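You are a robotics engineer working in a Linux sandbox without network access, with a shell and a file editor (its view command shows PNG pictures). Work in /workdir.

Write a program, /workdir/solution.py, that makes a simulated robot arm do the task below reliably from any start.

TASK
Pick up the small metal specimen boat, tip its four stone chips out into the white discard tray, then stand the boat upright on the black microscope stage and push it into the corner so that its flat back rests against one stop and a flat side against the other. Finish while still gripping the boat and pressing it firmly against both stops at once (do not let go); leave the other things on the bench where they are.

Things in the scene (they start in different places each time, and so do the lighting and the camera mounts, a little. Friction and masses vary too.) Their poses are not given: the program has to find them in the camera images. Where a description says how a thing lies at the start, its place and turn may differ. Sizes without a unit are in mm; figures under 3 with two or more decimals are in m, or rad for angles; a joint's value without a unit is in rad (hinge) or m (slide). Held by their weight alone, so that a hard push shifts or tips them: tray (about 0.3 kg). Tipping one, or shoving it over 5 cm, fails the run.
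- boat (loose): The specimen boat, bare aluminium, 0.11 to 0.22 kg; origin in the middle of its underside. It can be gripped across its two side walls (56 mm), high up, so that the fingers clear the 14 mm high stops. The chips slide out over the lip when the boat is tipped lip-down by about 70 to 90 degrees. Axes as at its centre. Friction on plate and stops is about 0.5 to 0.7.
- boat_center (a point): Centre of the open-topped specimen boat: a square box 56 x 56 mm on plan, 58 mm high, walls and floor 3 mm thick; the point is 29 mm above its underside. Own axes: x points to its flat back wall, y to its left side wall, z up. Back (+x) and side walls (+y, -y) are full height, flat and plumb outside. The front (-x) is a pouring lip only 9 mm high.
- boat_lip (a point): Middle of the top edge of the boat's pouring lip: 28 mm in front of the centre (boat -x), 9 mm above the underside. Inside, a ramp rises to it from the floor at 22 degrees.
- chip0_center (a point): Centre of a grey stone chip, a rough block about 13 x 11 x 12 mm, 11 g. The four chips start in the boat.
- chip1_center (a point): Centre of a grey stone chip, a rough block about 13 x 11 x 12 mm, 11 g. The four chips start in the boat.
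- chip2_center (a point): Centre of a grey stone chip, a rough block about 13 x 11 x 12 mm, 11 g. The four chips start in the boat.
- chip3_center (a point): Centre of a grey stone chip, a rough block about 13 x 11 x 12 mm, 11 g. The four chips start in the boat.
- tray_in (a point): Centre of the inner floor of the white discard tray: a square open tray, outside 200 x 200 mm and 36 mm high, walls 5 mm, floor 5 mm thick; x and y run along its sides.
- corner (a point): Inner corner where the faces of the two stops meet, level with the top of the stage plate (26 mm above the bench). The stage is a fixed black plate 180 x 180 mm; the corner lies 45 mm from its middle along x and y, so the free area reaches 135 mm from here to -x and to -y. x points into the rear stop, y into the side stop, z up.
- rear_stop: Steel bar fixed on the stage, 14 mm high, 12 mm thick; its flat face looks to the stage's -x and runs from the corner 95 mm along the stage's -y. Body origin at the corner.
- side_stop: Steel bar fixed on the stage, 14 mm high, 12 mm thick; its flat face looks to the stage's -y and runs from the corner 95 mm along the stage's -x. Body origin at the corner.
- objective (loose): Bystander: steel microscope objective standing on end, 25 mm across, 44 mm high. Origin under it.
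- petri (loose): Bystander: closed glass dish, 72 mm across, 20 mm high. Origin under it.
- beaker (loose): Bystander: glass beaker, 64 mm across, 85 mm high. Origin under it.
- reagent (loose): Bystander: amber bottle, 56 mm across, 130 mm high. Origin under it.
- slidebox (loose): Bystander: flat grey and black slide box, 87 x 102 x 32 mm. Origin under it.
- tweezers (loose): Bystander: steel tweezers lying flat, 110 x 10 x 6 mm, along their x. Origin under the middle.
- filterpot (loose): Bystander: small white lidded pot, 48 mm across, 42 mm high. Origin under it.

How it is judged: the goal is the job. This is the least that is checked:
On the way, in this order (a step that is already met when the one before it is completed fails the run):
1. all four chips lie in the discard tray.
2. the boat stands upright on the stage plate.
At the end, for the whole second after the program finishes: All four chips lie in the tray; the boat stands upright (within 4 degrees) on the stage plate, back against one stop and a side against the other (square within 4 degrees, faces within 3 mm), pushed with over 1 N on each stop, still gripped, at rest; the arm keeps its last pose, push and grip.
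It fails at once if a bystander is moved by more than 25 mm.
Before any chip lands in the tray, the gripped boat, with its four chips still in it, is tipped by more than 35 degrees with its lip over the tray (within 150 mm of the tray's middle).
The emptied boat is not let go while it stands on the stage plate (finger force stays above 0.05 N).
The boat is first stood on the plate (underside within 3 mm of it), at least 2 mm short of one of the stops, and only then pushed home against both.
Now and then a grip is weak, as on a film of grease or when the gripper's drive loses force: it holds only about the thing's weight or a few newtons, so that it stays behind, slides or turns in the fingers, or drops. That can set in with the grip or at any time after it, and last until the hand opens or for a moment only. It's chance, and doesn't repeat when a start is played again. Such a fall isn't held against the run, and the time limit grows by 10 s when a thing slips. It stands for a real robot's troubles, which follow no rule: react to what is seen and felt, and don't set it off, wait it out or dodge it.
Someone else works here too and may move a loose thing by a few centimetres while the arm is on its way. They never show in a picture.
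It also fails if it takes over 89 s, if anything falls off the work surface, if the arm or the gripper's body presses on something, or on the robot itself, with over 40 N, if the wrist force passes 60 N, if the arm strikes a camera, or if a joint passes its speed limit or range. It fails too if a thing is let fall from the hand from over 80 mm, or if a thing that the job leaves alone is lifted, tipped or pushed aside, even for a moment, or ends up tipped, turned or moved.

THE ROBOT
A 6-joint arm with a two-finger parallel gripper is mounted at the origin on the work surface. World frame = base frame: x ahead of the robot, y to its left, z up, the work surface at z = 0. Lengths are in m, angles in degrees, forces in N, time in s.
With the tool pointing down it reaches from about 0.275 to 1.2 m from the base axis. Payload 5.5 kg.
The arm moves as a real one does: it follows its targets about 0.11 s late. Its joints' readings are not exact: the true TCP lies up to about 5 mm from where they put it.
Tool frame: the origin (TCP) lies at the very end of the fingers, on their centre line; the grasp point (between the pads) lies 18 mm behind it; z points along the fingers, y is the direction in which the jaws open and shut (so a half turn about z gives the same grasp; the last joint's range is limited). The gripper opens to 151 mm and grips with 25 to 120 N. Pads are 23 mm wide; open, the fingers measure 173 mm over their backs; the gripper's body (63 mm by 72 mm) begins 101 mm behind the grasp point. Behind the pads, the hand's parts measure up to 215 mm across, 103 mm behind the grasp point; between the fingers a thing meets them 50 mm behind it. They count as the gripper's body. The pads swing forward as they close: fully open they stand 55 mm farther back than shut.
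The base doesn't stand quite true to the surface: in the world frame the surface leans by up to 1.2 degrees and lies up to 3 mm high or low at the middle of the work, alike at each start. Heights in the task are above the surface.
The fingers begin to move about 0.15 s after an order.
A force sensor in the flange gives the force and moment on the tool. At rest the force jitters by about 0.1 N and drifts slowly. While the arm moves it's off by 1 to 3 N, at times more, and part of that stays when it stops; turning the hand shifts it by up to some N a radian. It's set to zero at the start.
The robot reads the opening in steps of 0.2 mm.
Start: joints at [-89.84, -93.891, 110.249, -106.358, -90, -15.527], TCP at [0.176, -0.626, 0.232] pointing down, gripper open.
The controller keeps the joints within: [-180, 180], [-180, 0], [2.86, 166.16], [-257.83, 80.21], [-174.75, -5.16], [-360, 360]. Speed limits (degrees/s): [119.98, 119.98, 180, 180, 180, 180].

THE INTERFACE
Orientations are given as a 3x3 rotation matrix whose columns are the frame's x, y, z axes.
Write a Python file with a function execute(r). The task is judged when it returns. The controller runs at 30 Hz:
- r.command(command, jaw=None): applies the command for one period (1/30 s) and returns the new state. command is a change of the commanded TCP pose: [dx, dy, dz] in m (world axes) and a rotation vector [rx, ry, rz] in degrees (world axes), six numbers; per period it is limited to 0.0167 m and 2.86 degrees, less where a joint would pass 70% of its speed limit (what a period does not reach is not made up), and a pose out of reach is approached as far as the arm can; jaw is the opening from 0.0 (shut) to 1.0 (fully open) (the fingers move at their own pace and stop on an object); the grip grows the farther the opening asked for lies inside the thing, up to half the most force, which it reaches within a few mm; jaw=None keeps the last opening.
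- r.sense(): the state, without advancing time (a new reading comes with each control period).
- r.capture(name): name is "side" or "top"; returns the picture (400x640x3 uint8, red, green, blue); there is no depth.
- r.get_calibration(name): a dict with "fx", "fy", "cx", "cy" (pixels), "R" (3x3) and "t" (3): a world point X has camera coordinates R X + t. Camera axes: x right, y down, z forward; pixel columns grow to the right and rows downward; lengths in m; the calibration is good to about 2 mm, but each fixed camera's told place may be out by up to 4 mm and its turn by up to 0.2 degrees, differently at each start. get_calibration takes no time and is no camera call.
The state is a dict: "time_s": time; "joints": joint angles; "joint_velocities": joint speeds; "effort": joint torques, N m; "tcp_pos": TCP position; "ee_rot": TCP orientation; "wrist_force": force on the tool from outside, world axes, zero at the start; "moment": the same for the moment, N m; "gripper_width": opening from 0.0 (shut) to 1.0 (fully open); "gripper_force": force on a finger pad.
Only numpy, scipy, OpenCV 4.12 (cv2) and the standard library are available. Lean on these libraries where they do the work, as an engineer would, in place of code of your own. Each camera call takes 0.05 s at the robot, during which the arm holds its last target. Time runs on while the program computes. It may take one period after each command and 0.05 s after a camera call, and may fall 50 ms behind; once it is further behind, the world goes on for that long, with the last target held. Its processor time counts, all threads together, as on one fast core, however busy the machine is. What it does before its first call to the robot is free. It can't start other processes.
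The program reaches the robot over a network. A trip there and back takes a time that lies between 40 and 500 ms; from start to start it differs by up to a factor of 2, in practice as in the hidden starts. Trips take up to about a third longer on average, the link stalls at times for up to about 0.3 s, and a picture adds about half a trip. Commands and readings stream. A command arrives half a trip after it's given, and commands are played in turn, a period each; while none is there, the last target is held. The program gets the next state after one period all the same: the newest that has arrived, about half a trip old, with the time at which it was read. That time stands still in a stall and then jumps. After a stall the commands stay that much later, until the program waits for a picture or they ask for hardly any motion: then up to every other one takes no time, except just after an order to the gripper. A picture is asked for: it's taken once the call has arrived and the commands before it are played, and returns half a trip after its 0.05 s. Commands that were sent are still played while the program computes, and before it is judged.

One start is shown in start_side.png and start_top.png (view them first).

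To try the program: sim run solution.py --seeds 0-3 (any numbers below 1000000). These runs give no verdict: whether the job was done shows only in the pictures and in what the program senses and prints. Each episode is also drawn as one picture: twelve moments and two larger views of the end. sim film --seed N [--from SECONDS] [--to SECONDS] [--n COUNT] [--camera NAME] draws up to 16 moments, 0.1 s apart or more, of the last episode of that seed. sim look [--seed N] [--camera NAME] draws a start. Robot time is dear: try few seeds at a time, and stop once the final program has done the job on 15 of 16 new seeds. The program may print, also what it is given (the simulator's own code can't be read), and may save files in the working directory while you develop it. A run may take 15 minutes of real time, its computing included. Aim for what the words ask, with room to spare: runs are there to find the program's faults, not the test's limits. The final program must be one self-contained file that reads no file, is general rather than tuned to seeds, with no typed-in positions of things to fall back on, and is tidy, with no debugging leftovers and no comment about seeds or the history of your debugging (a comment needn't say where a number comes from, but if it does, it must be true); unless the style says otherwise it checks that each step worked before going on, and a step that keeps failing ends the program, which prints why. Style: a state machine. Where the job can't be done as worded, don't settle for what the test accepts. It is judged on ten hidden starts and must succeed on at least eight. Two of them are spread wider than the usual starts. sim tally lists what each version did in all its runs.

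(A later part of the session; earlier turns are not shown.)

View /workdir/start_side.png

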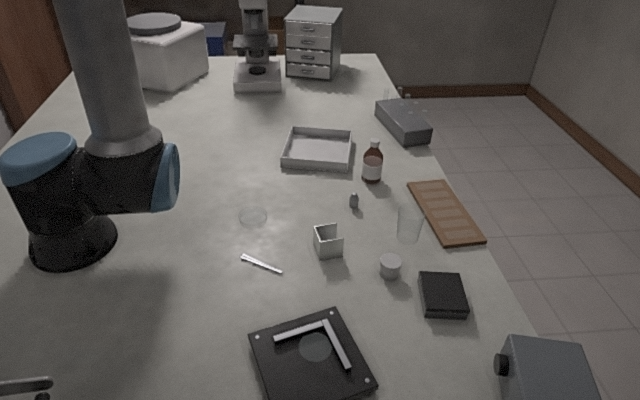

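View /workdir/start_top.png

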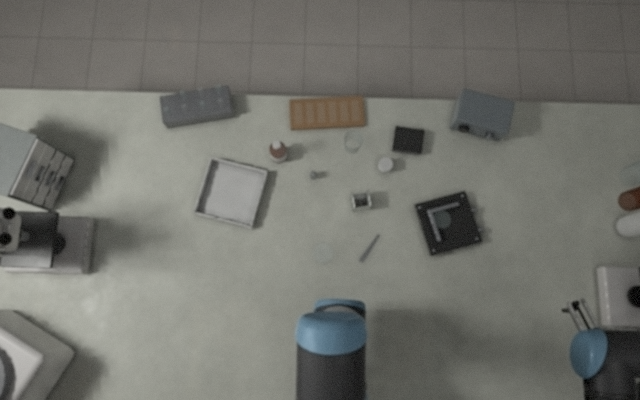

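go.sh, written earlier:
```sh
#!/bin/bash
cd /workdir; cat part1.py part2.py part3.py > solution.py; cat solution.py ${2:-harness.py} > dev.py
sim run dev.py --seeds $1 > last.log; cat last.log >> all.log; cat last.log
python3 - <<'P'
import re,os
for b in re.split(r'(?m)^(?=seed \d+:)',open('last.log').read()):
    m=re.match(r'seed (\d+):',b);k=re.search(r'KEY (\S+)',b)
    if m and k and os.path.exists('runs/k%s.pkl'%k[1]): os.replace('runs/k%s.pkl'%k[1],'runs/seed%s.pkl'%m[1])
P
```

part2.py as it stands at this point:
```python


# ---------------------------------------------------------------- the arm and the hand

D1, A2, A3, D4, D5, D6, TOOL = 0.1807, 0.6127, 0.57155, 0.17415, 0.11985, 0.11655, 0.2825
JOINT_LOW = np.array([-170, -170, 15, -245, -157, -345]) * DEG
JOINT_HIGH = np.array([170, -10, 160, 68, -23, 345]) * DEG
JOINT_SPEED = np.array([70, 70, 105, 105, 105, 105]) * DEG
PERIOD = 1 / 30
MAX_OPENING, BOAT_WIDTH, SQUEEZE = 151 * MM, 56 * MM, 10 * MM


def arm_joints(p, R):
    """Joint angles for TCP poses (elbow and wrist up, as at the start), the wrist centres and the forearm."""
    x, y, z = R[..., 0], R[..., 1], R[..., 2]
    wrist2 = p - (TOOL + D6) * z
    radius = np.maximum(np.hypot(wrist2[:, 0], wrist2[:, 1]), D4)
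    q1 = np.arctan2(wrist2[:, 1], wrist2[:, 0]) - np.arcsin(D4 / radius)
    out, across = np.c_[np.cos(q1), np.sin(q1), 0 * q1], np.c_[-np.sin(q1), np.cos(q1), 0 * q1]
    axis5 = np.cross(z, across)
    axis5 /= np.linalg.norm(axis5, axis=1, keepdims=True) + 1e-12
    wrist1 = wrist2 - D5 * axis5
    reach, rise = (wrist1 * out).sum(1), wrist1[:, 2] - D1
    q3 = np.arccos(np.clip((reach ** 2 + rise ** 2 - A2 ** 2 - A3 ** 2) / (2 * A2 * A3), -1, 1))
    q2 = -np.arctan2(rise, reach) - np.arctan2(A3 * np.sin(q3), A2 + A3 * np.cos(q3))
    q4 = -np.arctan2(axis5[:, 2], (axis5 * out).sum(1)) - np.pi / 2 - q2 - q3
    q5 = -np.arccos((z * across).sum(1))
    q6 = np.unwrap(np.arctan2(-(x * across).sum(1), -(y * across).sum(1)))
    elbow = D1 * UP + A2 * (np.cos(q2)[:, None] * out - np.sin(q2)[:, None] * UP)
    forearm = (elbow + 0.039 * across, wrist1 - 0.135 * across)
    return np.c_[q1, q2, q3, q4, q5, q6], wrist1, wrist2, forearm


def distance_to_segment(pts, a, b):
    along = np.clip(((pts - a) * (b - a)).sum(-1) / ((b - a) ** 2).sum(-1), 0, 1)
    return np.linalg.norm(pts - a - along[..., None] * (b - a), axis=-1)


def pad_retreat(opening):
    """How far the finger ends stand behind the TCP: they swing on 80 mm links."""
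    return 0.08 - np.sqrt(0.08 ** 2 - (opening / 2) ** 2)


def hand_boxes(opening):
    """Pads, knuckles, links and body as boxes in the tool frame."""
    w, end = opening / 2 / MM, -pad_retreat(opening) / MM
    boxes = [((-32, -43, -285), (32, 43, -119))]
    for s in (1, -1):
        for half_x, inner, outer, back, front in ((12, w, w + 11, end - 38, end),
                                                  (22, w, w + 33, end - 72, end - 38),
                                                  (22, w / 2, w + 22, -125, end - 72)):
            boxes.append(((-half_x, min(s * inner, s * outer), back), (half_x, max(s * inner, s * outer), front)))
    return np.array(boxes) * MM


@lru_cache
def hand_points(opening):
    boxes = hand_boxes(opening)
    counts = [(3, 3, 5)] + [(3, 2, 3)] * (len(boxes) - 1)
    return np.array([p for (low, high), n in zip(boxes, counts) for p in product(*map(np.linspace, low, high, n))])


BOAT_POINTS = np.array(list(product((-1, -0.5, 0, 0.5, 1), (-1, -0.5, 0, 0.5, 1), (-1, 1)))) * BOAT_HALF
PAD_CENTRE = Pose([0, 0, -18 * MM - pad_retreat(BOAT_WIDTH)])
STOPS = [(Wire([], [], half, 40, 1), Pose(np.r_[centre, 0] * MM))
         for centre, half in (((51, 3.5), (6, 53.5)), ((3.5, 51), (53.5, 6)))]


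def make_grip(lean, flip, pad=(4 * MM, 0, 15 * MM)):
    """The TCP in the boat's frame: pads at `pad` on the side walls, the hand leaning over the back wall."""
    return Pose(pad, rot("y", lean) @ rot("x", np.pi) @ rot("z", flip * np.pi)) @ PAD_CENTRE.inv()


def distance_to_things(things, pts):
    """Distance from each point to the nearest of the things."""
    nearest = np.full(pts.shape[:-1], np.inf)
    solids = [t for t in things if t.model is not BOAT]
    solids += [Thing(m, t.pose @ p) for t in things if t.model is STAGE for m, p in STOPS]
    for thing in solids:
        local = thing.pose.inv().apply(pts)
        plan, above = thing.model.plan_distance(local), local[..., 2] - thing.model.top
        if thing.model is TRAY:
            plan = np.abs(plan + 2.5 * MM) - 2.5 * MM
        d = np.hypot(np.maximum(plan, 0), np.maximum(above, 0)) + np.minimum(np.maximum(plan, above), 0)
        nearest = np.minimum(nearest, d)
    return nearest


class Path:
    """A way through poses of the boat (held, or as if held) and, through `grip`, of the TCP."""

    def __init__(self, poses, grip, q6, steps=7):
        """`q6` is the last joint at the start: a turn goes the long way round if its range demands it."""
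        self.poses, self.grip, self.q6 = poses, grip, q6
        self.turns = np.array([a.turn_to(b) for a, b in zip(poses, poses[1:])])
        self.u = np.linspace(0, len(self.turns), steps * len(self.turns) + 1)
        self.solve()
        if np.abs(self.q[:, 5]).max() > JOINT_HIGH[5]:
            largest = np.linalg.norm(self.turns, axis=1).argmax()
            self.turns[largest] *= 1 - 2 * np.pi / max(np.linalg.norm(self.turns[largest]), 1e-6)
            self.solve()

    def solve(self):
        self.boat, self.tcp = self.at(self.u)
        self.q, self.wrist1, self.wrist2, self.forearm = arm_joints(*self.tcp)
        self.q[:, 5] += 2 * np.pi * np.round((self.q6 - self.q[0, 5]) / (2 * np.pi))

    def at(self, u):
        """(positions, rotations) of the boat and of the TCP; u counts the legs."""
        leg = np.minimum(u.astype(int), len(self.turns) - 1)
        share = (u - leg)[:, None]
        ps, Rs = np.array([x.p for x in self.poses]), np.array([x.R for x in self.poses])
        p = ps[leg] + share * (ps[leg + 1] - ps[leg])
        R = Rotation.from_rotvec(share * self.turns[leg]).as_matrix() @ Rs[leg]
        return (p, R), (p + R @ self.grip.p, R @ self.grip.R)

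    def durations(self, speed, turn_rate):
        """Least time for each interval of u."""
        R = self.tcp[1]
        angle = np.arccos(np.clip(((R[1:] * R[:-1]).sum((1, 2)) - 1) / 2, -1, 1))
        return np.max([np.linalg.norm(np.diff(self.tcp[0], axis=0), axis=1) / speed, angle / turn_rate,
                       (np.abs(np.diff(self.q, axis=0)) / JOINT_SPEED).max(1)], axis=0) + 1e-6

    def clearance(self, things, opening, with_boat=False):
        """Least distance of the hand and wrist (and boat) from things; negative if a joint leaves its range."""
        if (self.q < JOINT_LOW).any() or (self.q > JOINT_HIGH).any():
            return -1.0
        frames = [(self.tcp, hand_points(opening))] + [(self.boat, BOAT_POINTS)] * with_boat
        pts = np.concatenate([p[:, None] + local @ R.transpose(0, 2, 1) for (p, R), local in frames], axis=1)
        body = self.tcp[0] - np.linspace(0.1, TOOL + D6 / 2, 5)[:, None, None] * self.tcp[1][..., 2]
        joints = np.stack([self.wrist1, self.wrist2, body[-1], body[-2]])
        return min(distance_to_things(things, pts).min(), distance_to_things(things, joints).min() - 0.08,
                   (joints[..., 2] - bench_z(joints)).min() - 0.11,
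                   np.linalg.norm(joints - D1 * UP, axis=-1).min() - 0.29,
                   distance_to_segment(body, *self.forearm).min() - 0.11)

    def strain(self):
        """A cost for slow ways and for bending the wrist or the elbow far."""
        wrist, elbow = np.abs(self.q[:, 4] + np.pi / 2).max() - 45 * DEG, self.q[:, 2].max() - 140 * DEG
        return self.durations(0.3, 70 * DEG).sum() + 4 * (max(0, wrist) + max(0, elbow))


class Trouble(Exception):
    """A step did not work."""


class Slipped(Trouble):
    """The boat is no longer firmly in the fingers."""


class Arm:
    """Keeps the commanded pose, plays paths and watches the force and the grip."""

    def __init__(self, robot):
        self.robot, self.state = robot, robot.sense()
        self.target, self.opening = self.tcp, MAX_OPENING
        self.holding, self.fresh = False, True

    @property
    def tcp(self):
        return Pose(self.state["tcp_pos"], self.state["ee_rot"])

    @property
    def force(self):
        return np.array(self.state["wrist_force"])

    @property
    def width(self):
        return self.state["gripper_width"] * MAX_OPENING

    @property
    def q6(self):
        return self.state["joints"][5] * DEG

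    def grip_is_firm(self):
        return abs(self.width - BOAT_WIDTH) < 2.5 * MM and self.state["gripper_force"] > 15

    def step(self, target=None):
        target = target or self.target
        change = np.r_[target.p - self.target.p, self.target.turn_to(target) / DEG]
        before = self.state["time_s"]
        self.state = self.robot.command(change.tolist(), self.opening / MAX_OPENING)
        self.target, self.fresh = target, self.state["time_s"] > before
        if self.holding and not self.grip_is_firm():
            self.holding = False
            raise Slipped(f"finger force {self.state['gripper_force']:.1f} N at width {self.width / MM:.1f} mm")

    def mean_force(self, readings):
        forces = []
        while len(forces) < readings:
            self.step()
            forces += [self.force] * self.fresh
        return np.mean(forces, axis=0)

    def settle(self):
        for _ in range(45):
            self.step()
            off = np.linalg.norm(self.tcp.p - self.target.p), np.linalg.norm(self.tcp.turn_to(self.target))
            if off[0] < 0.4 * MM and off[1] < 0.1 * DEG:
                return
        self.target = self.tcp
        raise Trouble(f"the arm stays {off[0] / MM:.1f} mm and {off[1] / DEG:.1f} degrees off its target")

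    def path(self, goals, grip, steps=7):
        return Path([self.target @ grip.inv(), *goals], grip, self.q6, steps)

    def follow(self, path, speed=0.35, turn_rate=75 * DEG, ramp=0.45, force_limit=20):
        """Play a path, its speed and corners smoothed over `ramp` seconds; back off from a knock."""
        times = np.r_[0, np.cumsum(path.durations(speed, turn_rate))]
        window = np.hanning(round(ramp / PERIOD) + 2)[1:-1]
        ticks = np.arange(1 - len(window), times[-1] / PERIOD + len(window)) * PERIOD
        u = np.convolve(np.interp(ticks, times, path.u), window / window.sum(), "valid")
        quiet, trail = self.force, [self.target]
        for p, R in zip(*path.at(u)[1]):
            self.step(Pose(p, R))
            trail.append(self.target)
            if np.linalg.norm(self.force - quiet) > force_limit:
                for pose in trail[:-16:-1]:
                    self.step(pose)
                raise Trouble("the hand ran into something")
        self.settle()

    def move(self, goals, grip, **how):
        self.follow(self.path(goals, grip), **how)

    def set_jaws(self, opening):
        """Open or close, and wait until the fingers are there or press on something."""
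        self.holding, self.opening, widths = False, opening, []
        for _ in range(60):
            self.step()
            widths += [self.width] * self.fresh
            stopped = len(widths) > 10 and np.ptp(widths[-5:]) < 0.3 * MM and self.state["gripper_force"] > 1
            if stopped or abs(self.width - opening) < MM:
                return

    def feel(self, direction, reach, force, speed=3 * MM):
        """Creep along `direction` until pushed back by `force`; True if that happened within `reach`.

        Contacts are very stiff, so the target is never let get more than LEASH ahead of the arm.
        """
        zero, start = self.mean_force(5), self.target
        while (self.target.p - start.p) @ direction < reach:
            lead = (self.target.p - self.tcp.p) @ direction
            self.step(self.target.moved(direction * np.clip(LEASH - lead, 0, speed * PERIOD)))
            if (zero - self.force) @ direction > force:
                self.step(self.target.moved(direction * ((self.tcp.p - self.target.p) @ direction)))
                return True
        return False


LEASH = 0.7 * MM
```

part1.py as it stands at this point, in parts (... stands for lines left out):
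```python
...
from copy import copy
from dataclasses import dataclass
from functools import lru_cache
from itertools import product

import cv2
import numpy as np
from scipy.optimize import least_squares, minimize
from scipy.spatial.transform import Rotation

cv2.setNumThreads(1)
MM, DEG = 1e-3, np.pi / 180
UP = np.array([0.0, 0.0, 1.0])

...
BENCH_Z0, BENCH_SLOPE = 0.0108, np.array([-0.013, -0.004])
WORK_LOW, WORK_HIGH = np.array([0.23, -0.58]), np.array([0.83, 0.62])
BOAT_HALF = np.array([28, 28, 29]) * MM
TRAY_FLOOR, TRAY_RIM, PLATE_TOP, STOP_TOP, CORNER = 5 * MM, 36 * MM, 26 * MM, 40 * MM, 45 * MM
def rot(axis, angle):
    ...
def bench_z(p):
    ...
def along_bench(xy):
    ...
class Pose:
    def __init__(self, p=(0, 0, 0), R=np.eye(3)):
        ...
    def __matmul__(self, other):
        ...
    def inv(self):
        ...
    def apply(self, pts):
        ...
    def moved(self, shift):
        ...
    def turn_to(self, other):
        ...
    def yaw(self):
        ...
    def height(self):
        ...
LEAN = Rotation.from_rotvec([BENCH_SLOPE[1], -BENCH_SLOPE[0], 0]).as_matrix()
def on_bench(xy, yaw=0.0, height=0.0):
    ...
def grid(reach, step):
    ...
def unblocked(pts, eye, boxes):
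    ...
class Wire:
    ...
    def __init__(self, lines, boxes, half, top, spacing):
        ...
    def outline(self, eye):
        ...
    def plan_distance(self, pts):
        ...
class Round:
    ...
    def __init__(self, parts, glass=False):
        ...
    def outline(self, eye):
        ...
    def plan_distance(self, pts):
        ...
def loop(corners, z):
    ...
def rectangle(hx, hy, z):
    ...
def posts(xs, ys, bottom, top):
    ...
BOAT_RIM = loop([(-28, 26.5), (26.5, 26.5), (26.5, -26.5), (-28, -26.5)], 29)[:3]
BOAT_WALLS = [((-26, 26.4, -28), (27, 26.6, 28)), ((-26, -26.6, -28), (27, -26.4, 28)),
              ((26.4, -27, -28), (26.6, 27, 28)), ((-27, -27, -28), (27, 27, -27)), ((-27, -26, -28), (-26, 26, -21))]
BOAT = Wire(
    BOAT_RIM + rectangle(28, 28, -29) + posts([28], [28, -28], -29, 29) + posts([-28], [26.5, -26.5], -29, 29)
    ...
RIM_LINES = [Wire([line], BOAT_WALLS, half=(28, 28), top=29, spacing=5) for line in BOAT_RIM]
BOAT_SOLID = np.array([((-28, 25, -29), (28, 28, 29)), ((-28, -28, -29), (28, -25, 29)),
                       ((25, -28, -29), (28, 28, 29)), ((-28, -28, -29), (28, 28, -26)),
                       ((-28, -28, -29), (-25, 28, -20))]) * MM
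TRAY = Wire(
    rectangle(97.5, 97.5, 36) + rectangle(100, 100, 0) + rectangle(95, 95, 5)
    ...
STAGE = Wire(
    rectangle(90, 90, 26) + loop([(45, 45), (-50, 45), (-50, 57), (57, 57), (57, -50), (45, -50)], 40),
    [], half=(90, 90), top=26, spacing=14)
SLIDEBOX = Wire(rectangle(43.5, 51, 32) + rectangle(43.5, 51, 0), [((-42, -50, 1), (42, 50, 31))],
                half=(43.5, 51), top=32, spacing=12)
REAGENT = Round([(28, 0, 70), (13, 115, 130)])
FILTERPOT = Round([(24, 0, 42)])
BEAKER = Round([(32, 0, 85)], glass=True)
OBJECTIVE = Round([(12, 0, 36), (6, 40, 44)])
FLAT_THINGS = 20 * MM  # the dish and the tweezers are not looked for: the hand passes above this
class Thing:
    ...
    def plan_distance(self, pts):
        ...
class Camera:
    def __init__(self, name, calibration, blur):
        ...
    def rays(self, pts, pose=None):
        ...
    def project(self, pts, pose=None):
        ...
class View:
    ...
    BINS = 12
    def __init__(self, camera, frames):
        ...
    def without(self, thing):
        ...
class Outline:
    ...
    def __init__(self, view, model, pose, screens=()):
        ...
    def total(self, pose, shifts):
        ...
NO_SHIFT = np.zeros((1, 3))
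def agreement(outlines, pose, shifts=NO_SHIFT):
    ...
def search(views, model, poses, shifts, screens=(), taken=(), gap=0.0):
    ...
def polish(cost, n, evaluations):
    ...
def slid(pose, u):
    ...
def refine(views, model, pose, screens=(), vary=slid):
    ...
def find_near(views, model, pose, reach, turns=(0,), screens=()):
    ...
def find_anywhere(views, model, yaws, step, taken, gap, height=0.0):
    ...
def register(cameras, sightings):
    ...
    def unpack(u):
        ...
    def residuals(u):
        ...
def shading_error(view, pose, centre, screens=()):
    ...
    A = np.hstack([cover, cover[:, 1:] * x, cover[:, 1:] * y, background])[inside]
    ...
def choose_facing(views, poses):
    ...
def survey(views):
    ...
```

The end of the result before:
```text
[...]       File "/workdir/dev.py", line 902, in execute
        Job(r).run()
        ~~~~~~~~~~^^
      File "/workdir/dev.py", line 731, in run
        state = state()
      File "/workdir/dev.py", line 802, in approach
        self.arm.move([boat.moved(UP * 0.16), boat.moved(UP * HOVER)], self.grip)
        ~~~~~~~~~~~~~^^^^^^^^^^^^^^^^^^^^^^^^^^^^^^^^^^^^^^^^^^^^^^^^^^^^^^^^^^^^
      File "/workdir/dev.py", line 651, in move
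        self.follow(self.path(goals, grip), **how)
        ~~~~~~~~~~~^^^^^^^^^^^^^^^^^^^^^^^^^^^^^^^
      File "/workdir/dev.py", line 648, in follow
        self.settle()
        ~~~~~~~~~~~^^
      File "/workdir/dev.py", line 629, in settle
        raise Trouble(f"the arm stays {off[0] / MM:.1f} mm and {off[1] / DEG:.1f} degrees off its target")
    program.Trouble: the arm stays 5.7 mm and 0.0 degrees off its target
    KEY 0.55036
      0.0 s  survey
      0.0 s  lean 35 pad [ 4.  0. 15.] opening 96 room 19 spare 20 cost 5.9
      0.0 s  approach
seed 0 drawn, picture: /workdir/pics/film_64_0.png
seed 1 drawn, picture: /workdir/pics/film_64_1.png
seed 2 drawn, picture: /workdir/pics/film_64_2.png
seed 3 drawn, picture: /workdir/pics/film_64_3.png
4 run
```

```bash
cd /workdir; python3 - <<'E'
import pickle,numpy as np
np.set_printoptions(suppress=True,precision=2,linewidth=200)
d=pickle.load(open('runs/seed1.pkl','rb'));L=d['log']
c=np.array([l[0] for l in L]);p=np.array([l[2]['tcp_pos'] for l in L]);P=d['pics'][0][2]['tcp_pos']+np.cumsum(c[:,:3],0)
for i in range(0,len(L),3):print(i,round(L[i][2]['time_s'],2),c[i,:3]*1e3,c[i,3:],(P[i]-p[i])*1e3,L[i][2]['joint_velocities'],L[i][2]['wrist_force'])
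E
wc -l solution.py
```

```text
0 4.52 [0. 0. 0.] [-0.  0.  0.] [ 0.   -0.    0.01] [-0.03 -0.08  0.04  0.07  0.04  0.07] [0.01 0.09 0.01]
3 4.62 [ 0.51  0.69 -0.05] [ 0.04  0.01 -0.01] [ 0.74  1.01 -0.07] [ 0.19 -0.03  0.    0.04 -0.03 -0.13] [-0.07  0.03 -0.04]
6 4.72 [ 2.53  3.46 -0.25] [ 0.19  0.04 -0.05] [ 5.85  8.   -0.59] [ 0.34 -0.3   0.15  0.46  0.18  0.65] [-0.32 -0.31 -0.33]
9 4.82 [ 5.18  7.07 -0.52] [ 0.39  0.08 -0.1 ] [16.94 23.09 -1.67] [ 4.2  -2.14  1.54  3.56 -0.59  5.06] [-1.05 -1.01 -0.05]
12 4.92 [ 6.69  9.13 -0.66] [ 0.5   0.11 -0.14] [28.56 38.97 -2.78] [11.33 -5.42  4.38  9.34 -1.63 13.67] [-1.94 -1.4  -0.37]
15 5.02 [ 6.88  9.39 -0.68] [ 0.51  0.11 -0.14] [34.68 47.48 -3.37] [18.66 -8.07  6.29 14.78 -1.24 22.09] [-1.39 -2.11  1.1 ]
18 5.12 [ 6.89  9.39 -0.68] [ 0.51  0.11 -0.14] [36.13 49.69 -3.54] [22.36 -8.01  6.52 16.76 -0.48 26.08] [-0.36 -0.98 -0.63]
21 5.22 [ 6.89  9.39 -0.68] [ 0.51  0.11 -0.14] [36.24 49.99 -3.58] [23.7  -6.79  5.49 17.18  0.69 27.73] [-0.12  0.29 -0.81]
24 5.32 [ 6.89  9.39 -0.68] [ 0.51  0.11 -0.14] [36.25 50.03 -3.59] [24.62 -5.49  4.78 16.64  2.39 28.24] [-1.06 -0.96 -0.02]
27 5.42 [ 6.89  9.39 -0.67] [ 0.51  0.11 -0.14] [36.24 50.02 -3.58] [24.99 -4.1   3.82 15.86  3.83 28.71] [-0.15 -1.18 -2.24]
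30 5.52 [ 6.89  9.39 -0.67] [ 0.51  0.11 -0.14] [36.25 50.03 -3.57] [25.67 -2.67  3.17 15.17  5.65 29.17] [-0.3  -0.62  0.28]
33 5.62 [ 6.89  9.39 -0.67] [ 0.51  0.11 -0.14] [36.26 50.03 -3.56] [26.32 -1.24  2.35 14.29  7.14 29.52] [-0.59  0.04 -1.21]
36 5.72 [ 6.89  9.39 -0.67] [ 0.51  0.11 -0.14] [36.27 50.03 -3.54] [26.61  0.31  1.45 13.21  8.72 29.51] [-1.22 -0.98 -2.69]
39 5.82 [ 6.9   9.39 -0.67] [ 0.51  0.11 -0.14] [36.28 50.04 -3.54] [27.18  1.45  0.67 11.64 10.17 29.73] [-1.02 -0.93 -2.29]
42 5.92 [ 6.9   9.39 -0.67] [ 0.51  0.11 -0.14] [36.29 50.04 -3.52] [27.39  3.26 -0.15 10.48 11.67 29.13] [-1.32 -0.57 -2.48]
45 6.02 [ 6.9   9.39 -0.66] [ 0.51  0.11 -0.14] [36.31 50.04 -3.52] [27.5   4.47 -0.68  8.86 12.94 29.04] [-0.39 -0.4  -1.82]
48 6.12 [ 6.9   9.38 -0.66] [ 0.51  0.11 -0.14] [36.32 50.04 -3.51] [27.34  5.81 -1.82  7.31 14.5  28.52] [ 0.02 -0.53 -1.9 ]
51 6.22 [ 6.9   9.38 -0.66] [ 0.51  0.11 -0.14] [36.34 50.04 -3.48] [27.41  7.13 -2.13  5.85 15.5  28.04] [-0.47 -0.37 -0.62]
54 6.32 [ 6.9   9.38 -0.66] [ 0.51  0.11 -0.14] [36.36 50.04 -3.5 ] [27.14  8.26 -2.97  4.21 16.66 27.59] [-0.93 -1.51 -3.19]
57 6.42 [ 6.9   9.38 -0.66] [ 0.51  0.11 -0.14] [36.37 50.03 -3.5 ] [26.97  9.49 -3.77  2.76 17.54 26.91] [-0.23 -0.99 -1.86]
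60 6.52 [ 6.91  9.38 -0.66] [ 0.51  0.11 -0.14] [36.39 50.04 -3.5 ] [26.47 10.48 -4.18  1.44 18.38 26.29] [-0.66 -2.4  -2.78]
63 6.62 [ 6.91  9.38 -0.66] [ 0.51  0.11 -0.14] [36.37 50.07 -3.49] [26.05 11.65 -4.99 -0.02 19.08 25.63] [-0.72 -1.23 -3.82]
66 6.72 [ 6.91  9.38 -0.65] [ 0.51  0.11 -0.14] [36.43 50.03 -3.49] [25.51 12.8  -5.9  -1.27 19.92 24.81] [-1.79 -4.19 -2.34]
69 6.82 [ 9.14 12.4  -0.86] [ 0.68  0.15 -0.18] [39.55 54.25 -3.79] [25.03 13.62 -6.34 -2.63 20.38 24.19] [-0.78 -1.69 -5.72]
72 6.92 [ 0.   0.  -4.8] [0. 0. 0.] [42.41 58.2  -9.59] [26.82 15.98 -8.2  -4.18 23.05 26.18] [-3.41 -2.39 -3.84]
75 7.02 [ 0.    0.   -8.65] [0. 0. 0.] [ 16.97  24.14 -28.96] [24.55 18.54 -6.64 -7.2  24.58 23.11] [ 3.93  2.71 -2.89]
78 7.12 [  0.     0.   -10.79] [0. 0. 0.] [  5.86   8.66 -47.83] [  4.4   10.82   9.8  -20.07   4.05   4.21] [-0.03  1.31 -1.18]
81 7.22 [ 0.   0.  -8.6] [0. 0. 0.] [  4.06   6.54 -52.77] [  0.37  13.56  17.55 -30.54   0.67   0.66] [-0.02 -1.3  -3.35]
84 7.32 [ 0.    0.   -4.12] [0. 0. 0.] [  4.13   6.19 -39.46] [ -0.09  15.36  16.93 -31.56   0.05   0.3 ] [-1.09 -3.06 -4.74]
87 7.42 [ 0.    0.   -0.79] [0. 0. 0.] [  4.68   5.86 -18.99] [  0.05  11.14  10.95 -21.44  -0.18  -0.07] [-0.74 -2.18 -6.39]
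90 7.52 [0. 0. 0.] [0. 0. 0.] [ 4.89  5.75 -5.4 ] [-0.03  4.94  4.17 -8.97 -0.09  0.03] [-0.95 -1.96 -5.36]
93 7.62 [0. 0. 0.] [0. 0. 0.] [ 4.79  5.8  -1.08] [ 0.06  0.8   0.76 -2.05 -0.03  0.16] [-0.79 -1.77 -4.88]
96 7.72 [0. 0. 0.] [0. 0. 0.] [ 4.54  5.94 -0.54] [ 0.09  0.02 -0.01 -0.4  -0.1   0.1 ] [-0.26 -1.94 -3.64]
99 7.82 [0. 0. 0.] [0. 0. 0.] [ 4.45  6.   -0.55] [ 0.04  0.02 -0.   -0.13  0.04  0.05] [-0.37 -1.97 -3.43]
102 7.92 [0. 0. 0.] [0. 0. 0.] [ 4.43  6.   -0.56] [-0.04 -0.07  0.   -0.04  0.24 -0.07] [-0.42 -1.99 -3.73]
105 8.02 [0. 0. 0.] [0. 0. 0.] [ 4.43  6.01 -0.57] [-0.03 -0.04  0.2   0.01  0.11  0.04] [-0.3  -2.   -3.53]
108 8.12 [0. 0. 0.] [0. 0. 0.] [ 4.44  6.   -0.56] [-0.13  0.12 -0.04 -0.14  0.06  0.01] [-0.42 -2.05 -3.53]
111 8.22 [0. 0. 0.] [0. 0. 0.] [ 4.43  6.01 -0.56] [-0.01  0.05 -0.09 -0.14 -0.1   0.01] [-0.28 -1.88 -3.78]
114 8.32 [0. 0. 0.] [0. 0. 0.] [ 4.43  6.01 -0.57] [-0.23  0.    0.05  0.14  0.02  0.02] [-0.43 -2.02 -3.72]
117 8.42 [0. 0. 0.] [0. 0. 0.] [ 4.43  6.01 -0.57] [-0.04 -0.19  0.17 -0.07 -0.01  0.17] [-0.26 -2.02 -3.58]
120 8.52 [0. 0. 0.] [0. 0. 0.] [ 4.43  6.01 -0.57] [ 0.27  0.01  0.05  0.02 -0.01 -0.06] [-0.43 -2.   -3.52]
123 8.62 [0. 0. 0.] [0. 0. 0.] [ 4.43  6.02 -0.56] [-0.15  0.08 -0.09 -0.02  0.03 -0.04] [-0.35 -2.03 -3.61]
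126 8.72 [0. 0. 0.] [0. 0. 0.] [ 4.43  6.01 -0.57] [ 0.04 -0.05 -0.05  0.05 -0.22  0.13] [-0.34 -1.93 -3.74]
129 8.82 [0. 0. 0.] [0. 0. 0.] [ 4.43  6.   -0.57] [-0.07 -0.02  0.1  -0.01  0.13  0.03] [-0.4  -2.12 -3.53]
132 8.92 [0. 0. 0.] [0. 0. 0.] [ 4.43  6.01 -0.57] [-0.03 -0.02  0.08  0.12  0.12  0.03] [-0.41 -1.9  -3.71]
902 solution.py
```

```bash
cd /workdir; python3 - <<'E'
t=open('part2.py').read()
a=t.index("        window = np.hanning"); b=t.index("            trail.append")
t=t[:a]+'''        window = np.hanning(round(ramp / PERIOD) + 2)[1:-1]
        ticks = np.arange(-len(window) // 2, times[-1] / PERIOD + len(window) // 2 + 2) * PERIOD
        ps, Rs = (convolve1d(x, window / window.sum(), axis=0, mode="nearest")
                  for x in path.at(np.interp(ticks, times, path.u))[0])
        quiet, trail = self.force, [self.target]
        for p, R in zip(ps, Rotation.from_matrix(Rs).as_matrix()):
            self.step(Pose(p, R) @ path.grip)
'''+t[b:]
open('part2.py','w').write(t)
t=open('part1.py').read()
t=t.replace("from scipy.optimize","from scipy.ndimage import convolve1d\nfrom scipy.optimize")
open('part1.py','w').write(t)
E
./go.sh 0-1
```

```text
seed 0: ran (42.06 s, 4.22 s of it while the program computed)
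  peaks (forces smoothed over 0.04 s; joint_speed as a share of its limit): {'wrist_N': 12.83, 'joint_speed': 0.59}
  printed:
    KEY 0.56585
      0.0 s  survey
      0.0 s  lean 35 pad [ 4.  0. 15.] opening 96 room 15 spare 20 cost 6.1
      0.0 s  approach
      7.4 s  aim
      7.4 s  score 0.57 moved [ 0.  -0.2  0. ] -0.7
      7.4 s  grasp
      9.9 s  width 54.9 force 63.4 [0.1 0.3 5.3]
      9.9 s  bias [-2.4  0.1  0. ] in boat [-2.   1.4  0. ] score 0.57
     11.0 s  weight [-0.2  0.  -3. ]
     11.0 s  inspect score 0.58 seen 0.87 shift [0.1 1.1] pitch -1.5 grip 63.0
     11.0 s  carry_to_tray
     11.0 s  pour cost 5.1 yaw 0
     14.9 s  inspect score 0.51 seen 0.69 shift [0.4 0.2] pitch 2.0 grip 63.0
     14.9 s  pour
     19.4 s  inspect score 0.68 seen 0.86 shift [2.3 3.4] pitch 0.7 grip 64.1
     21.7 s  carry_to_stage
     26.8 s  inspect score 0.58 seen 0.77 shift [ 3.6 -1.5] pitch -2.5 grip 64.1
     26.8 s  stand
     30.4 s  plate at [-0.   0.  -0.1]
     30.4 s  push
     39.4 s  push [ 9.4  8.9 -2.6] at [-0.2 -2.4 -0. ]
     39.4 s  inspect score 0.61 seen 0.77 shift [ 2.5 -0.3] pitch -0.3 grip 64.1
     40.5 s  after [ 9.5  8.8 -2.5]
     40.7 s  after [ 9.5  8.9 -2.5]
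seed 1: ran (40.48 s, 4.12 s of it while the program computed)
  peaks (forces smoothed over 0.04 s; joint_speed as a share of its limit): {'wrist_N': 12.74, 'joint_speed': 0.41}
  printed:
    KEY 0.55677
      0.0 s  survey
      0.0 s  lean 35 pad [ 4.  0. 15.] opening 84 room 17 spare 14 cost 6.3
      0.0 s  approach
      7.7 s  aim
      7.7 s  score 0.61 moved [ 0.1  0.4 -0. ] -1.0
      7.7 s  grasp
     10.1 s  width 54.9 force 63.1 [ 0.2 -0.4  6.6]
     10.1 s  bias [-2.3  0.4  0. ] in boat [-0.7 -2.2  0. ] score 0.63
     11.2 s  weight [ 0.1  0.2 -2.9]
     11.2 s  inspect score 0.63 seen 0.38 shift [ 3.2 -0.5] pitch 6.6 grip 62.9
     11.2 s  carry_to_tray
     11.2 s  pour cost 4.3 yaw -80
     14.5 s  inspect score 0.48 seen 0.66 shift [-0.9  7.7] pitch -14.8 grip 63.0
     14.5 s  pour
     18.9 s  inspect score 0.60 seen 0.86 shift [-1.6 -0.5] pitch -1.5 grip 63.6
     21.2 s  carry_to_stage
     26.1 s  inspect score 0.54 seen 0.41 shift [ 6.2 -1.7] pitch 1.5 grip 63.5
     26.1 s  stand
     29.3 s  plate at [-0.1  0.1  0.5]
     29.3 s  push
     37.8 s  push [ 8.9  9.4 -3.2] at [-3.1 -5.1  0.6]
     37.8 s  inspect score 0.53 seen 0.42 shift [ 6.8 -3.1] pitch 0.4 grip 63.6
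     38.9 s  after [ 9.   9.5 -3.1]
     39.1 s  after [ 8.9  9.5 -3.2]
seed 0 drawn, picture: /workdir/pics/film_66_0.png
seed 1 drawn, picture: /workdir/pics/film_66_1.png
2 run
```

View /workdir/pics/film_66_0.png

```bash
cd /workdir; ./go.sh 2-13 | grep -v -E "s  [a-z_]+$|KEY|drawn|printed"
```

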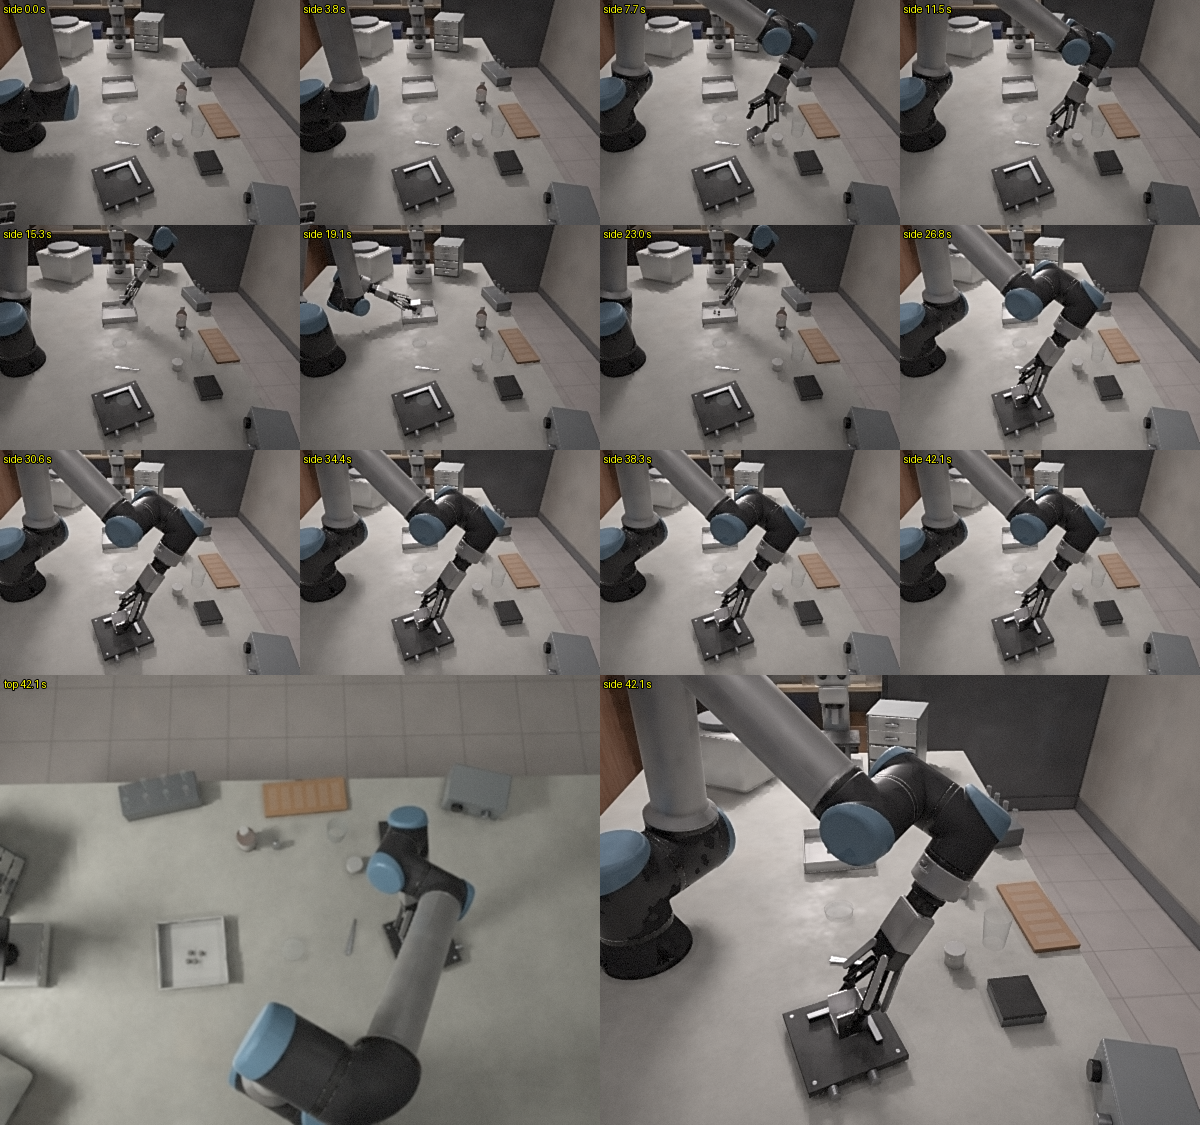

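```text
seed 2: ran (38.28 s, 3.98 s of it while the program computed)
  peaks (forces smoothed over 0.04 s; joint_speed as a share of its limit): {'wrist_N': 12.63, 'joint_speed': 0.59}; upsets: ['tray was moved 19 mm at 13.5 s']
      0.0 s  lean 35 pad [ 4.  0. 15.] opening 96 room 41 spare 20 cost 5.5
      7.2 s  score 0.57 moved [-0.1  1.2 -0. ] -0.0
      9.7 s  width 54.9 force 63.3 [ 0.9 -0.4  5.1]
      9.7 s  bias [ 1.   2.2 -0. ] in boat [-0.8  2.3  0. ] score 0.56
     10.8 s  weight [ 0.4  0.1 -2.8]
     10.8 s  inspect score 0.56 seen 0.50 shift [-0.2 -2.9] pitch -1.4 grip 63.0
     10.8 s  pour cost 4.8 yaw -80
     14.3 s  inspect score 0.76 seen 0.51 shift [1.3 6.9] pitch -21.2 grip 63.0
     18.7 s  inspect score 0.61 seen 0.97 shift [-1.   0.7] pitch 2.3 grip 63.6
     25.1 s  inspect score 0.57 seen 0.57 shift [ 3.1 -0.2] pitch -0.9 grip 63.6
     28.3 s  plate at [-0.1  0.   0.6]
     35.6 s  push [ 9.1  8.9 -2.6] at [-4.8 -4.5  0.7]
     35.6 s  inspect score 0.55 seen 0.59 shift [ 2.3 -0.6] pitch -0.5 grip 63.7
     36.7 s  after [ 9.1  9.1 -2.8]
     36.9 s  after [ 9.1  9.1 -2.7]
seed 3: ran (42.04 s, 4.11 s of it while the program computed)
  peaks (forces smoothed over 0.04 s; joint_speed as a share of its limit): {'wrist_N': 13.14, 'joint_speed': 0.47}; upsets: ['tray was moved 25 mm at 5.7 s']
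      0.0 s  lean 35 pad [ 4.  0. 15.] opening 96 room 19 spare 20 cost 5.9
      7.2 s  score 0.57 moved [-0.2  1.3 -0. ] 2.4
      9.6 s  width 54.9 force 63.6 [ 0.1 -0.1  3. ]
      9.6 s  bias [ 0.7  0.4 -0. ] in boat [-0.6 -0.6 -0. ] score 0.55
     10.7 s  weight [-0.3  0.1 -2.3]
     10.7 s  inspect score 0.72 seen 0.63 shift [ 0.6 -1.9] pitch -1.0 grip 63.3
     10.7 s  pour cost 5.0 yaw 80
     13.7 s  inspect score 0.76 seen 0.87 shift [-0.7 -0.4] pitch -3.3 grip 63.5
     18.1 s  inspect score 0.57 seen 0.56 shift [ 0.3 -8.3] pitch -23.4 grip 63.5
     24.5 s  inspect score 0.56 seen 0.83 shift [-3.3  2.7] pitch -18.9 grip 63.4
     27.4 s  plate at [-0.  -0.   1.2]
     39.4 s  push [ 8.6  9.5 -3.9] at [ 0.3 -5.6  1.5]
     39.4 s  inspect score 0.56 seen 0.84 shift [-2.8  4.4] pitch 9.9 grip 63.6
     40.5 s  after [ 8.8  9.6 -3.9]
     40.7 s  after [ 8.9  9.7 -3.8]
seed 4: ran (41.11 s, 3.99 s of it while the program computed)
  peaks (forces smoothed over 0.04 s; joint_speed as a share of its limit): {'wrist_N': 13.23, 'joint_speed': 0.61}
      0.0 s  lean 35 pad [ 4.  0. 15.] opening 96 room 55 spare 20 cost 4.6
      7.0 s  score 0.58 moved [-0.4  0.9  0. ] 0.5
      9.4 s  width 54.9 force 63.1 [ 0.2 -0.2  3.9]
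      9.4 s  bias [-2.7 -0.3  0. ] in boat [0.5 2.6 0. ] score 0.56
     10.5 s  weight [-0.3  0.1 -2.4]
     10.5 s  inspect score 0.51 seen 0.82 shift [ 0.1 -0.1] pitch -3.9 grip 62.9
     10.5 s  pour cost 4.3 yaw 80
     13.2 s  inspect score 0.71 seen 0.88 shift [-0.3  0.4] pitch -7.3 grip 62.9
     17.6 s  inspect score 0.57 seen 0.59 shift [ 2.4 -5.4] pitch -19.9 grip 63.4
     23.9 s  inspect score 0.50 seen 0.93 shift [-4.9  1.5] pitch -37.3 grip 63.4
     26.8 s  plate at [-0.1 -0.   1. ]
     38.5 s  push [ 8.8  9.7 -3.8] at [ 1.8 -6.2  1.2]
     38.5 s  inspect score 0.54 seen 0.88 shift [-4.  3.] pitch -3.7 grip 63.5
     39.6 s  after [ 8.9  9.6 -3.8]
     39.8 s  after [ 8.8  9.6 -3.9]
seed 5: ran (41.18 s, 3.96 s of it while the program computed)
  peaks (forces smoothed over 0.04 s; joint_speed as a share of its limit): {'wrist_N': 13.03, 'joint_speed': 0.47}
      0.0 s  lean 35 pad [ 4.  0. 15.] opening 96 room 19 spare 20 cost 6.0
      7.6 s  score 0.56 moved [-1.4  0.6  0. ] -0.6
     10.1 s  width 54.9 force 63.2 [ 0.6 -0.9  6.3]
     10.1 s  bias [-1.5  2.4  0. ] in boat [-2.8  0.4 -0. ] score 0.54
     11.2 s  weight [ 0.4  0.  -2.2]
     11.2 s  inspect score 0.60 seen 0.47 shift [ 1.7 -2.1] pitch 1.9 grip 62.8
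     11.2 s  pour cost 5.1 yaw 60
     14.8 s  inspect score 0.70 seen 0.81 shift [ 0.7 -2.2] pitch -2.1 grip 62.8
     19.2 s  inspect score 0.60 seen 0.65 shift [ 2.7 -3.8] pitch 1.7 grip 63.6
     26.1 s  inspect score 0.45 seen 0.74 shift [ 1.1 -1.3] pitch 1.4 grip 63.6
     29.0 s  plate at [-0.1 -0.   1.3]
     38.5 s  push [ 8.5  9.6 -3.4] at [ -4.1 -10.8   1.5]
     38.5 s  inspect score 0.40 seen 0.74 shift [ 1.5 -4.2] pitch -0.6 grip 63.8
     39.6 s  after [ 8.8  9.6 -3.4]
     39.8 s  after [ 8.9  9.6 -3.4]
seed 6: ran (40.88 s, 4.09 s of it while the program computed)
  peaks (forces smoothed over 0.04 s; joint_speed as a share of its limit): {'wrist_N': 12.91, 'joint_speed': 0.58}
      0.0 s  lean 35 pad [ 4.  0. 15.] opening 96 room 30 spare 20 cost 5.1
      7.5 s  score 0.62 moved [ 0.2  0.3 -0. ] 0.3
      9.9 s  width 54.9 force 63.3 [0.7 0.6 5.3]
      9.9 s  bias [-2.3  0.7  0. ] in boat [-1.7  1.7  0. ] score 0.61
     11.0 s  weight [-0.1  0.2 -1.8]
     11.0 s  inspect score 0.61 seen 0.81 shift [-0.6  0.6] pitch 1.4 grip 62.9
     11.0 s  pour cost 4.7 yaw -20
     14.0 s  inspect score 0.58 seen 0.59 shift [2.3 0.5] pitch 1.5 grip 62.9
     18.6 s  inspect score 0.53 seen 0.86 shift [2.7 1.7] pitch -2.6 grip 63.7
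     25.8 s  inspect score 0.59 seen 0.74 shift [ 3.4 -0.1] pitch 0.6 grip 63.7
     29.1 s  plate at [-0.  -0.  -0.3]
     38.1 s  push [ 9.6  8.6 -2.5] at [-1.1 -3.9 -0.2]
     38.1 s  inspect score 0.67 seen 0.73 shift [ 3.3 -2.7] pitch -2.5 grip 63.8
     39.4 s  after [ 9.5  8.8 -2.5]
     39.5 s  after [ 9.7  8.9 -2.5]
seed 7: ran (39.74 s, 4.02 s of it while the program computed)
  peaks (forces smoothed over 0.04 s; joint_speed as a share of its limit): {'wrist_N': 15.59, 'joint_speed': 0.52}
      0.0 s  lean 35 pad [ 4.  0. 15.] opening 96 room 80 spare 20 cost 6.2
      7.3 s  score 0.55 moved [ 0.2 -0.5 -0. ] 0.7
      9.7 s  width 55.1 force 61.2 [-1. -1. 12.]
      9.7 s  bias [ 0.7  1.8 -0. ] in boat [-0.9  1.6  0. ] score 0.42
     10.8 s  weight [ 0.1 -0.4 -2.2]
     10.8 s  inspect score 0.57 seen 0.42 shift [0.1 0.6] pitch 2.6 grip 64.2
     10.8 s  pour cost 5.3 yaw -80
     14.3 s  inspect score 0.60 seen 0.79 shift [-2.2 14.9] pitch -25.7 grip 64.2
     18.7 s  inspect score 0.57 seen 0.97 shift [-3.3 -0.8] pitch 3.1 grip 64.5
     26.1 s  inspect score 0.62 seen 0.80 shift [1.7 0.3] pitch -1.1 grip 64.5
     28.4 s  plate at [-0.   0.   2.8]
     37.1 s  push [ 9.5  8.9 -2.4] at [-4.5 -3.9  2.9]
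     37.1 s  inspect score 0.60 seen 0.80 shift [ 2.1 -0.2] pitch -1.9 grip 64.4
     38.2 s  after [ 9.6  9.  -2.5]
     38.4 s  after [ 9.5  9.  -2.5]
seed 8: ran (40.69 s, 4.09 s of it while the program computed)
  peaks (forces smoothed over 0.04 s; joint_speed as a share of its limit): {'wrist_N': 12.53, 'joint_speed': 0.54}; upsets: ['tray was moved 16 mm at 13.1 s']
      0.0 s  lean 35 pad [ 4.  0. 15.] opening 96 room 54 spare 20 cost 5.5
      7.1 s  score 0.65 moved [ 0.   0.1 -0. ] -0.6
      9.6 s  width 55.1 force 61.9 [ 0.1 -0.2  5.8]
      9.6 s  bias [-0.3 -1.   0. ] in boat [-1.   0.2 -0. ] score 0.67
     10.7 s  weight [-0.1 -0.5 -2.6]
     10.7 s  inspect score 0.70 seen 0.92 shift [-1.9 -2.4] pitch 26.3 grip 62.3
     10.7 s  pour cost 5.2 yaw 100
     14.2 s  inspect score 0.50 seen 0.84 shift [-1.8  4.4] pitch -12.6 grip 62.2
     18.6 s  inspect score 0.33 seen 0.51 shift [  5.8 -16.7] pitch 4.5 grip 62.6
     26.2 s  inspect score 0.78 seen 0.79 shift [ 2.1 -3.4] pitch -7.8 grip 62.7
     29.4 s  plate at [-0.1  0.   0.1]
     38.0 s  push [ 8.9  9.2 -3.1] at [-1.7 -1.6  0.3]
     38.0 s  inspect score 0.78 seen 0.78 shift [ 1.7 -1.4] pitch -11.1 grip 63.1
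     39.2 s  after [ 9.   9.2 -3.1]
     39.3 s  after [ 9.   9.3 -3.1]
seed 9: ran (45.24 s, 3.87 s of it while the program computed)
  peaks (forces smoothed over 0.04 s; joint_speed as a share of its limit): {'wrist_N': 13.16, 'joint_speed': 0.5}; upsets: ['tray was moved 22 mm at 13.7 s']
      0.0 s  lean 25 pad [ 4.  0. 15.] opening 96 room 63 spare 20 cost 7.5
      7.4 s  score 0.56 moved [-0.   0.2 -0. ] -0.4
      9.9 s  width 54.9 force 63.8 [0.6 0.2 3.5]
      9.9 s  bias [ 0.7  3.2 -0. ] in boat [-1.9 -2.6 -0. ] score 0.52
     11.0 s  weight [-0.1  0.2 -2.1]
     11.0 s  inspect score 0.55 seen 0.56 shift [0.6 2. ] pitch -1.1 grip 63.2
     11.0 s  pour cost 6.1 yaw -160
     14.7 s  inspect score 0.66 seen 0.39 shift [ 3.4 -0.1] pitch 0.5 grip 63.3
     19.2 s  inspect score 0.70 seen 0.85 shift [-0.1 -0.1] pitch 2.1 grip 63.5
     26.5 s  inspect score 0.67 seen 0.80 shift [-3.3  1.5] pitch -39.2 grip 63.5
     29.4 s  plate at [ 0. -0.  2.]
     42.5 s  push [ 8.7  9.4 -3.9] at [ 2.9 -2.1  2.3]
     42.5 s  inspect score 0.56 seen 0.83 shift [-3.2  3.2] pitch -20.2 grip 63.8
     43.7 s  after [ 8.8  9.3 -3.9]
     43.9 s  after [ 8.9  9.3 -3.9]
seed 10: ran (42.78 s, 3.81 s of it while the program computed)
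  peaks (forces smoothed over 0.04 s; joint_speed as a share of its limit): {'wrist_N': 12.77, 'joint_speed': 0.58}
      0.0 s  lean 35 pad [ 4.  0. 15.] opening 96 room 55 spare 20 cost 6.4
      7.4 s  score 0.58 moved [ 0.1  0.1 -0. ] 0.2
      9.9 s  width 54.9 force 63.1 [ 0.2 -0.1  6.9]
      9.9 s  bias [ 0.4  3.2 -0. ] in boat [-2.8  1.6  0. ] score 0.52
     11.0 s  weight [-0.1  0.2 -2.1]
     11.0 s  inspect score 0.60 seen 0.33 shift [ 1.9 -1.9] pitch 6.9 grip 62.9
     11.0 s  pour cost 5.4 yaw -80
     14.6 s  inspect score -0.04 seen 0.26 shift [-13.2 -20.5] pitch 3.0 grip 63.0
     19.1 s  inspect score 0.74 seen 0.96 shift [ 2.2 -4.3] pitch 2.6 grip 63.7
     26.0 s  inspect score 0.55 seen 0.64 shift [ 3.7 -1.3] pitch -3.2 grip 63.7
     29.0 s  plate at [-0.1 -0.   1.1]
     40.0 s  push [ 8.8  9.8 -3.6] at [ -3.5 -11.6   1.4]
     40.0 s  inspect score 0.59 seen 0.64 shift [ 4.3 -2.8] pitch -3.0 grip 63.8
     41.2 s  after [ 8.9  9.7 -3.4]
     41.4 s  after [ 8.8  9.8 -3.4]
seed 11: ran (41.5 s, 4.12 s of it while the program computed)
  peaks (forces smoothed over 0.04 s; joint_speed as a share of its limit): {'wrist_N': 13.04, 'joint_speed': 0.51}
      0.0 s  lean 35 pad [ 4.  0. 15.] opening 96 room 69 spare 20 cost 5.2
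      6.9 s  score 0.76 moved [ 1.5 -0.6 -0. ] -3.2
      9.3 s  width 54.9 force 63.2 [ 0.9 -0.   8.8]
      9.3 s  bias [-2.7  3.1  0. ] in boat [-2.7  3.1  0. ] score 0.73
     10.4 s  weight [ 0.5 -0.3 -1.7]
     10.4 s  inspect score 0.70 seen 0.49 shift [0.5 0.6] pitch 0.7 grip 62.8
     10.4 s  pour cost 4.9 yaw 80
     13.4 s  inspect score 0.78 seen 0.82 shift [ 2.6 -5.5] pitch -29.9 grip 62.8
     17.8 s  inspect score 0.71 seen 0.79 shift [ 4.2 -1.5] pitch 4.1 grip 63.9
     24.3 s  inspect score 0.50 seen 0.83 shift [-0.5 -0.2] pitch -33.6 grip 63.8
     26.6 s  plate at [-0.  -0.   2.5]
     38.9 s  push [ 8.7  9.5 -3.8] at [  3.3 -11.4   2.8]
     38.9 s  inspect score 0.52 seen 0.83 shift [-2.2  2.4] pitch -16.9 grip 63.9
     40.0 s  after [ 8.7  9.5 -3.9]
     40.2 s  after [ 8.8  9.6 -3.9]
seed 12: ran (40.98 s, 4.17 s of it while the program computed)
  peaks (forces smoothed over 0.04 s; joint_speed as a share of its limit): {'wrist_N': 12.62, 'joint_speed': 0.59}
      0.0 s  lean 35 pad [ 4.  0. 15.] opening 96 room 52 spare 20 cost 5.0
      7.3 s  score 0.62 moved [ 0.1 -0.3  0. ] 0.2
      9.7 s  width 54.9 force 63.8 [ 0.3 -0.3  2.8]
      9.7 s  bias [ 2.2 -0.7 -0. ] in boat [-1.9 -1.3 -0. ] score 0.63
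     10.8 s  weight [ 0.  -0.2 -2.7]
     10.8 s  inspect score 0.61 seen 0.81 shift [-1.2 -2. ] pitch -3.3 grip 63.5
     10.8 s  pour cost 4.6 yaw 100
     13.2 s  inspect score 0.66 seen 0.80 shift [-3. -1.] pitch -8.3 grip 70.2
     17.6 s  inspect score 0.40 seen 0.53 shift [-2.6 -4.1] pitch -13.1 grip 70.4
     23.6 s  inspect score 0.57 seen 0.85 shift [-6.3  1.4] pitch -4.0 grip 70.1
     25.5 s  plate at [-0.  -0.   4.1]
     38.3 s  push [ 8.8  9.5 -3.8] at [ 4.3 -5.6  4. ]
     38.3 s  inspect score 0.53 seen 0.85 shift [-6.1  1. ] pitch -1.1 grip 69.9
     39.5 s  after [ 8.9  9.5 -3.7]
     39.6 s  after [ 8.9  9.4 -3.8]
seed 13: ran (40.57 s, 4.03 s of it while the program computed)
  peaks (forces smoothed over 0.04 s; joint_speed as a share of its limit): {'wrist_N': 12.75, 'joint_speed': 0.46}; upsets: ['tray was moved 32 mm at 7.4 s']
      0.0 s  lean 35 pad [ 4.  0. 15.] opening 96 room 51 spare 20 cost 6.3
      7.8 s  score 0.56 moved [ 0.2  0.1 -0. ] -0.1
     10.3 s  width 54.9 force 63.2 [0.7 0.3 4.2]
     10.3 s  bias [ 0.5  2.9 -0. ] in boat [-2.7 -1.2 -0. ] score 0.52
     11.4 s  weight [-0.1  0.1 -2.5]
     11.4 s  inspect score 0.60 seen 0.35 shift [-1.8 -2.1] pitch 4.9 grip 62.8
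     11.4 s  pour cost 4.7 yaw -100
     14.1 s  inspect score 0.78 seen 0.53 shift [-4.2 -1.2] pitch -6.5 grip 62.9
     18.6 s  inspect score 0.56 seen 0.97 shift [-5.5  0.2] pitch -5.8 grip 63.3
     25.4 s  inspect score 0.64 seen 0.73 shift [-1.2  0.2] pitch -0.3 grip 63.3
     28.6 s  plate at [-0.1  0.   0.5]
     37.8 s  push [ 8.8  8.8 -2.9] at [ 0.1 -6.   0.6]
     37.8 s  inspect score 0.68 seen 0.73 shift [-1.4  0.7] pitch -1.3 grip 63.5
     39.0 s  after [ 9.   8.9 -2.8]
     39.2 s  after [ 8.9  8.9 -2.9]
12 run
```

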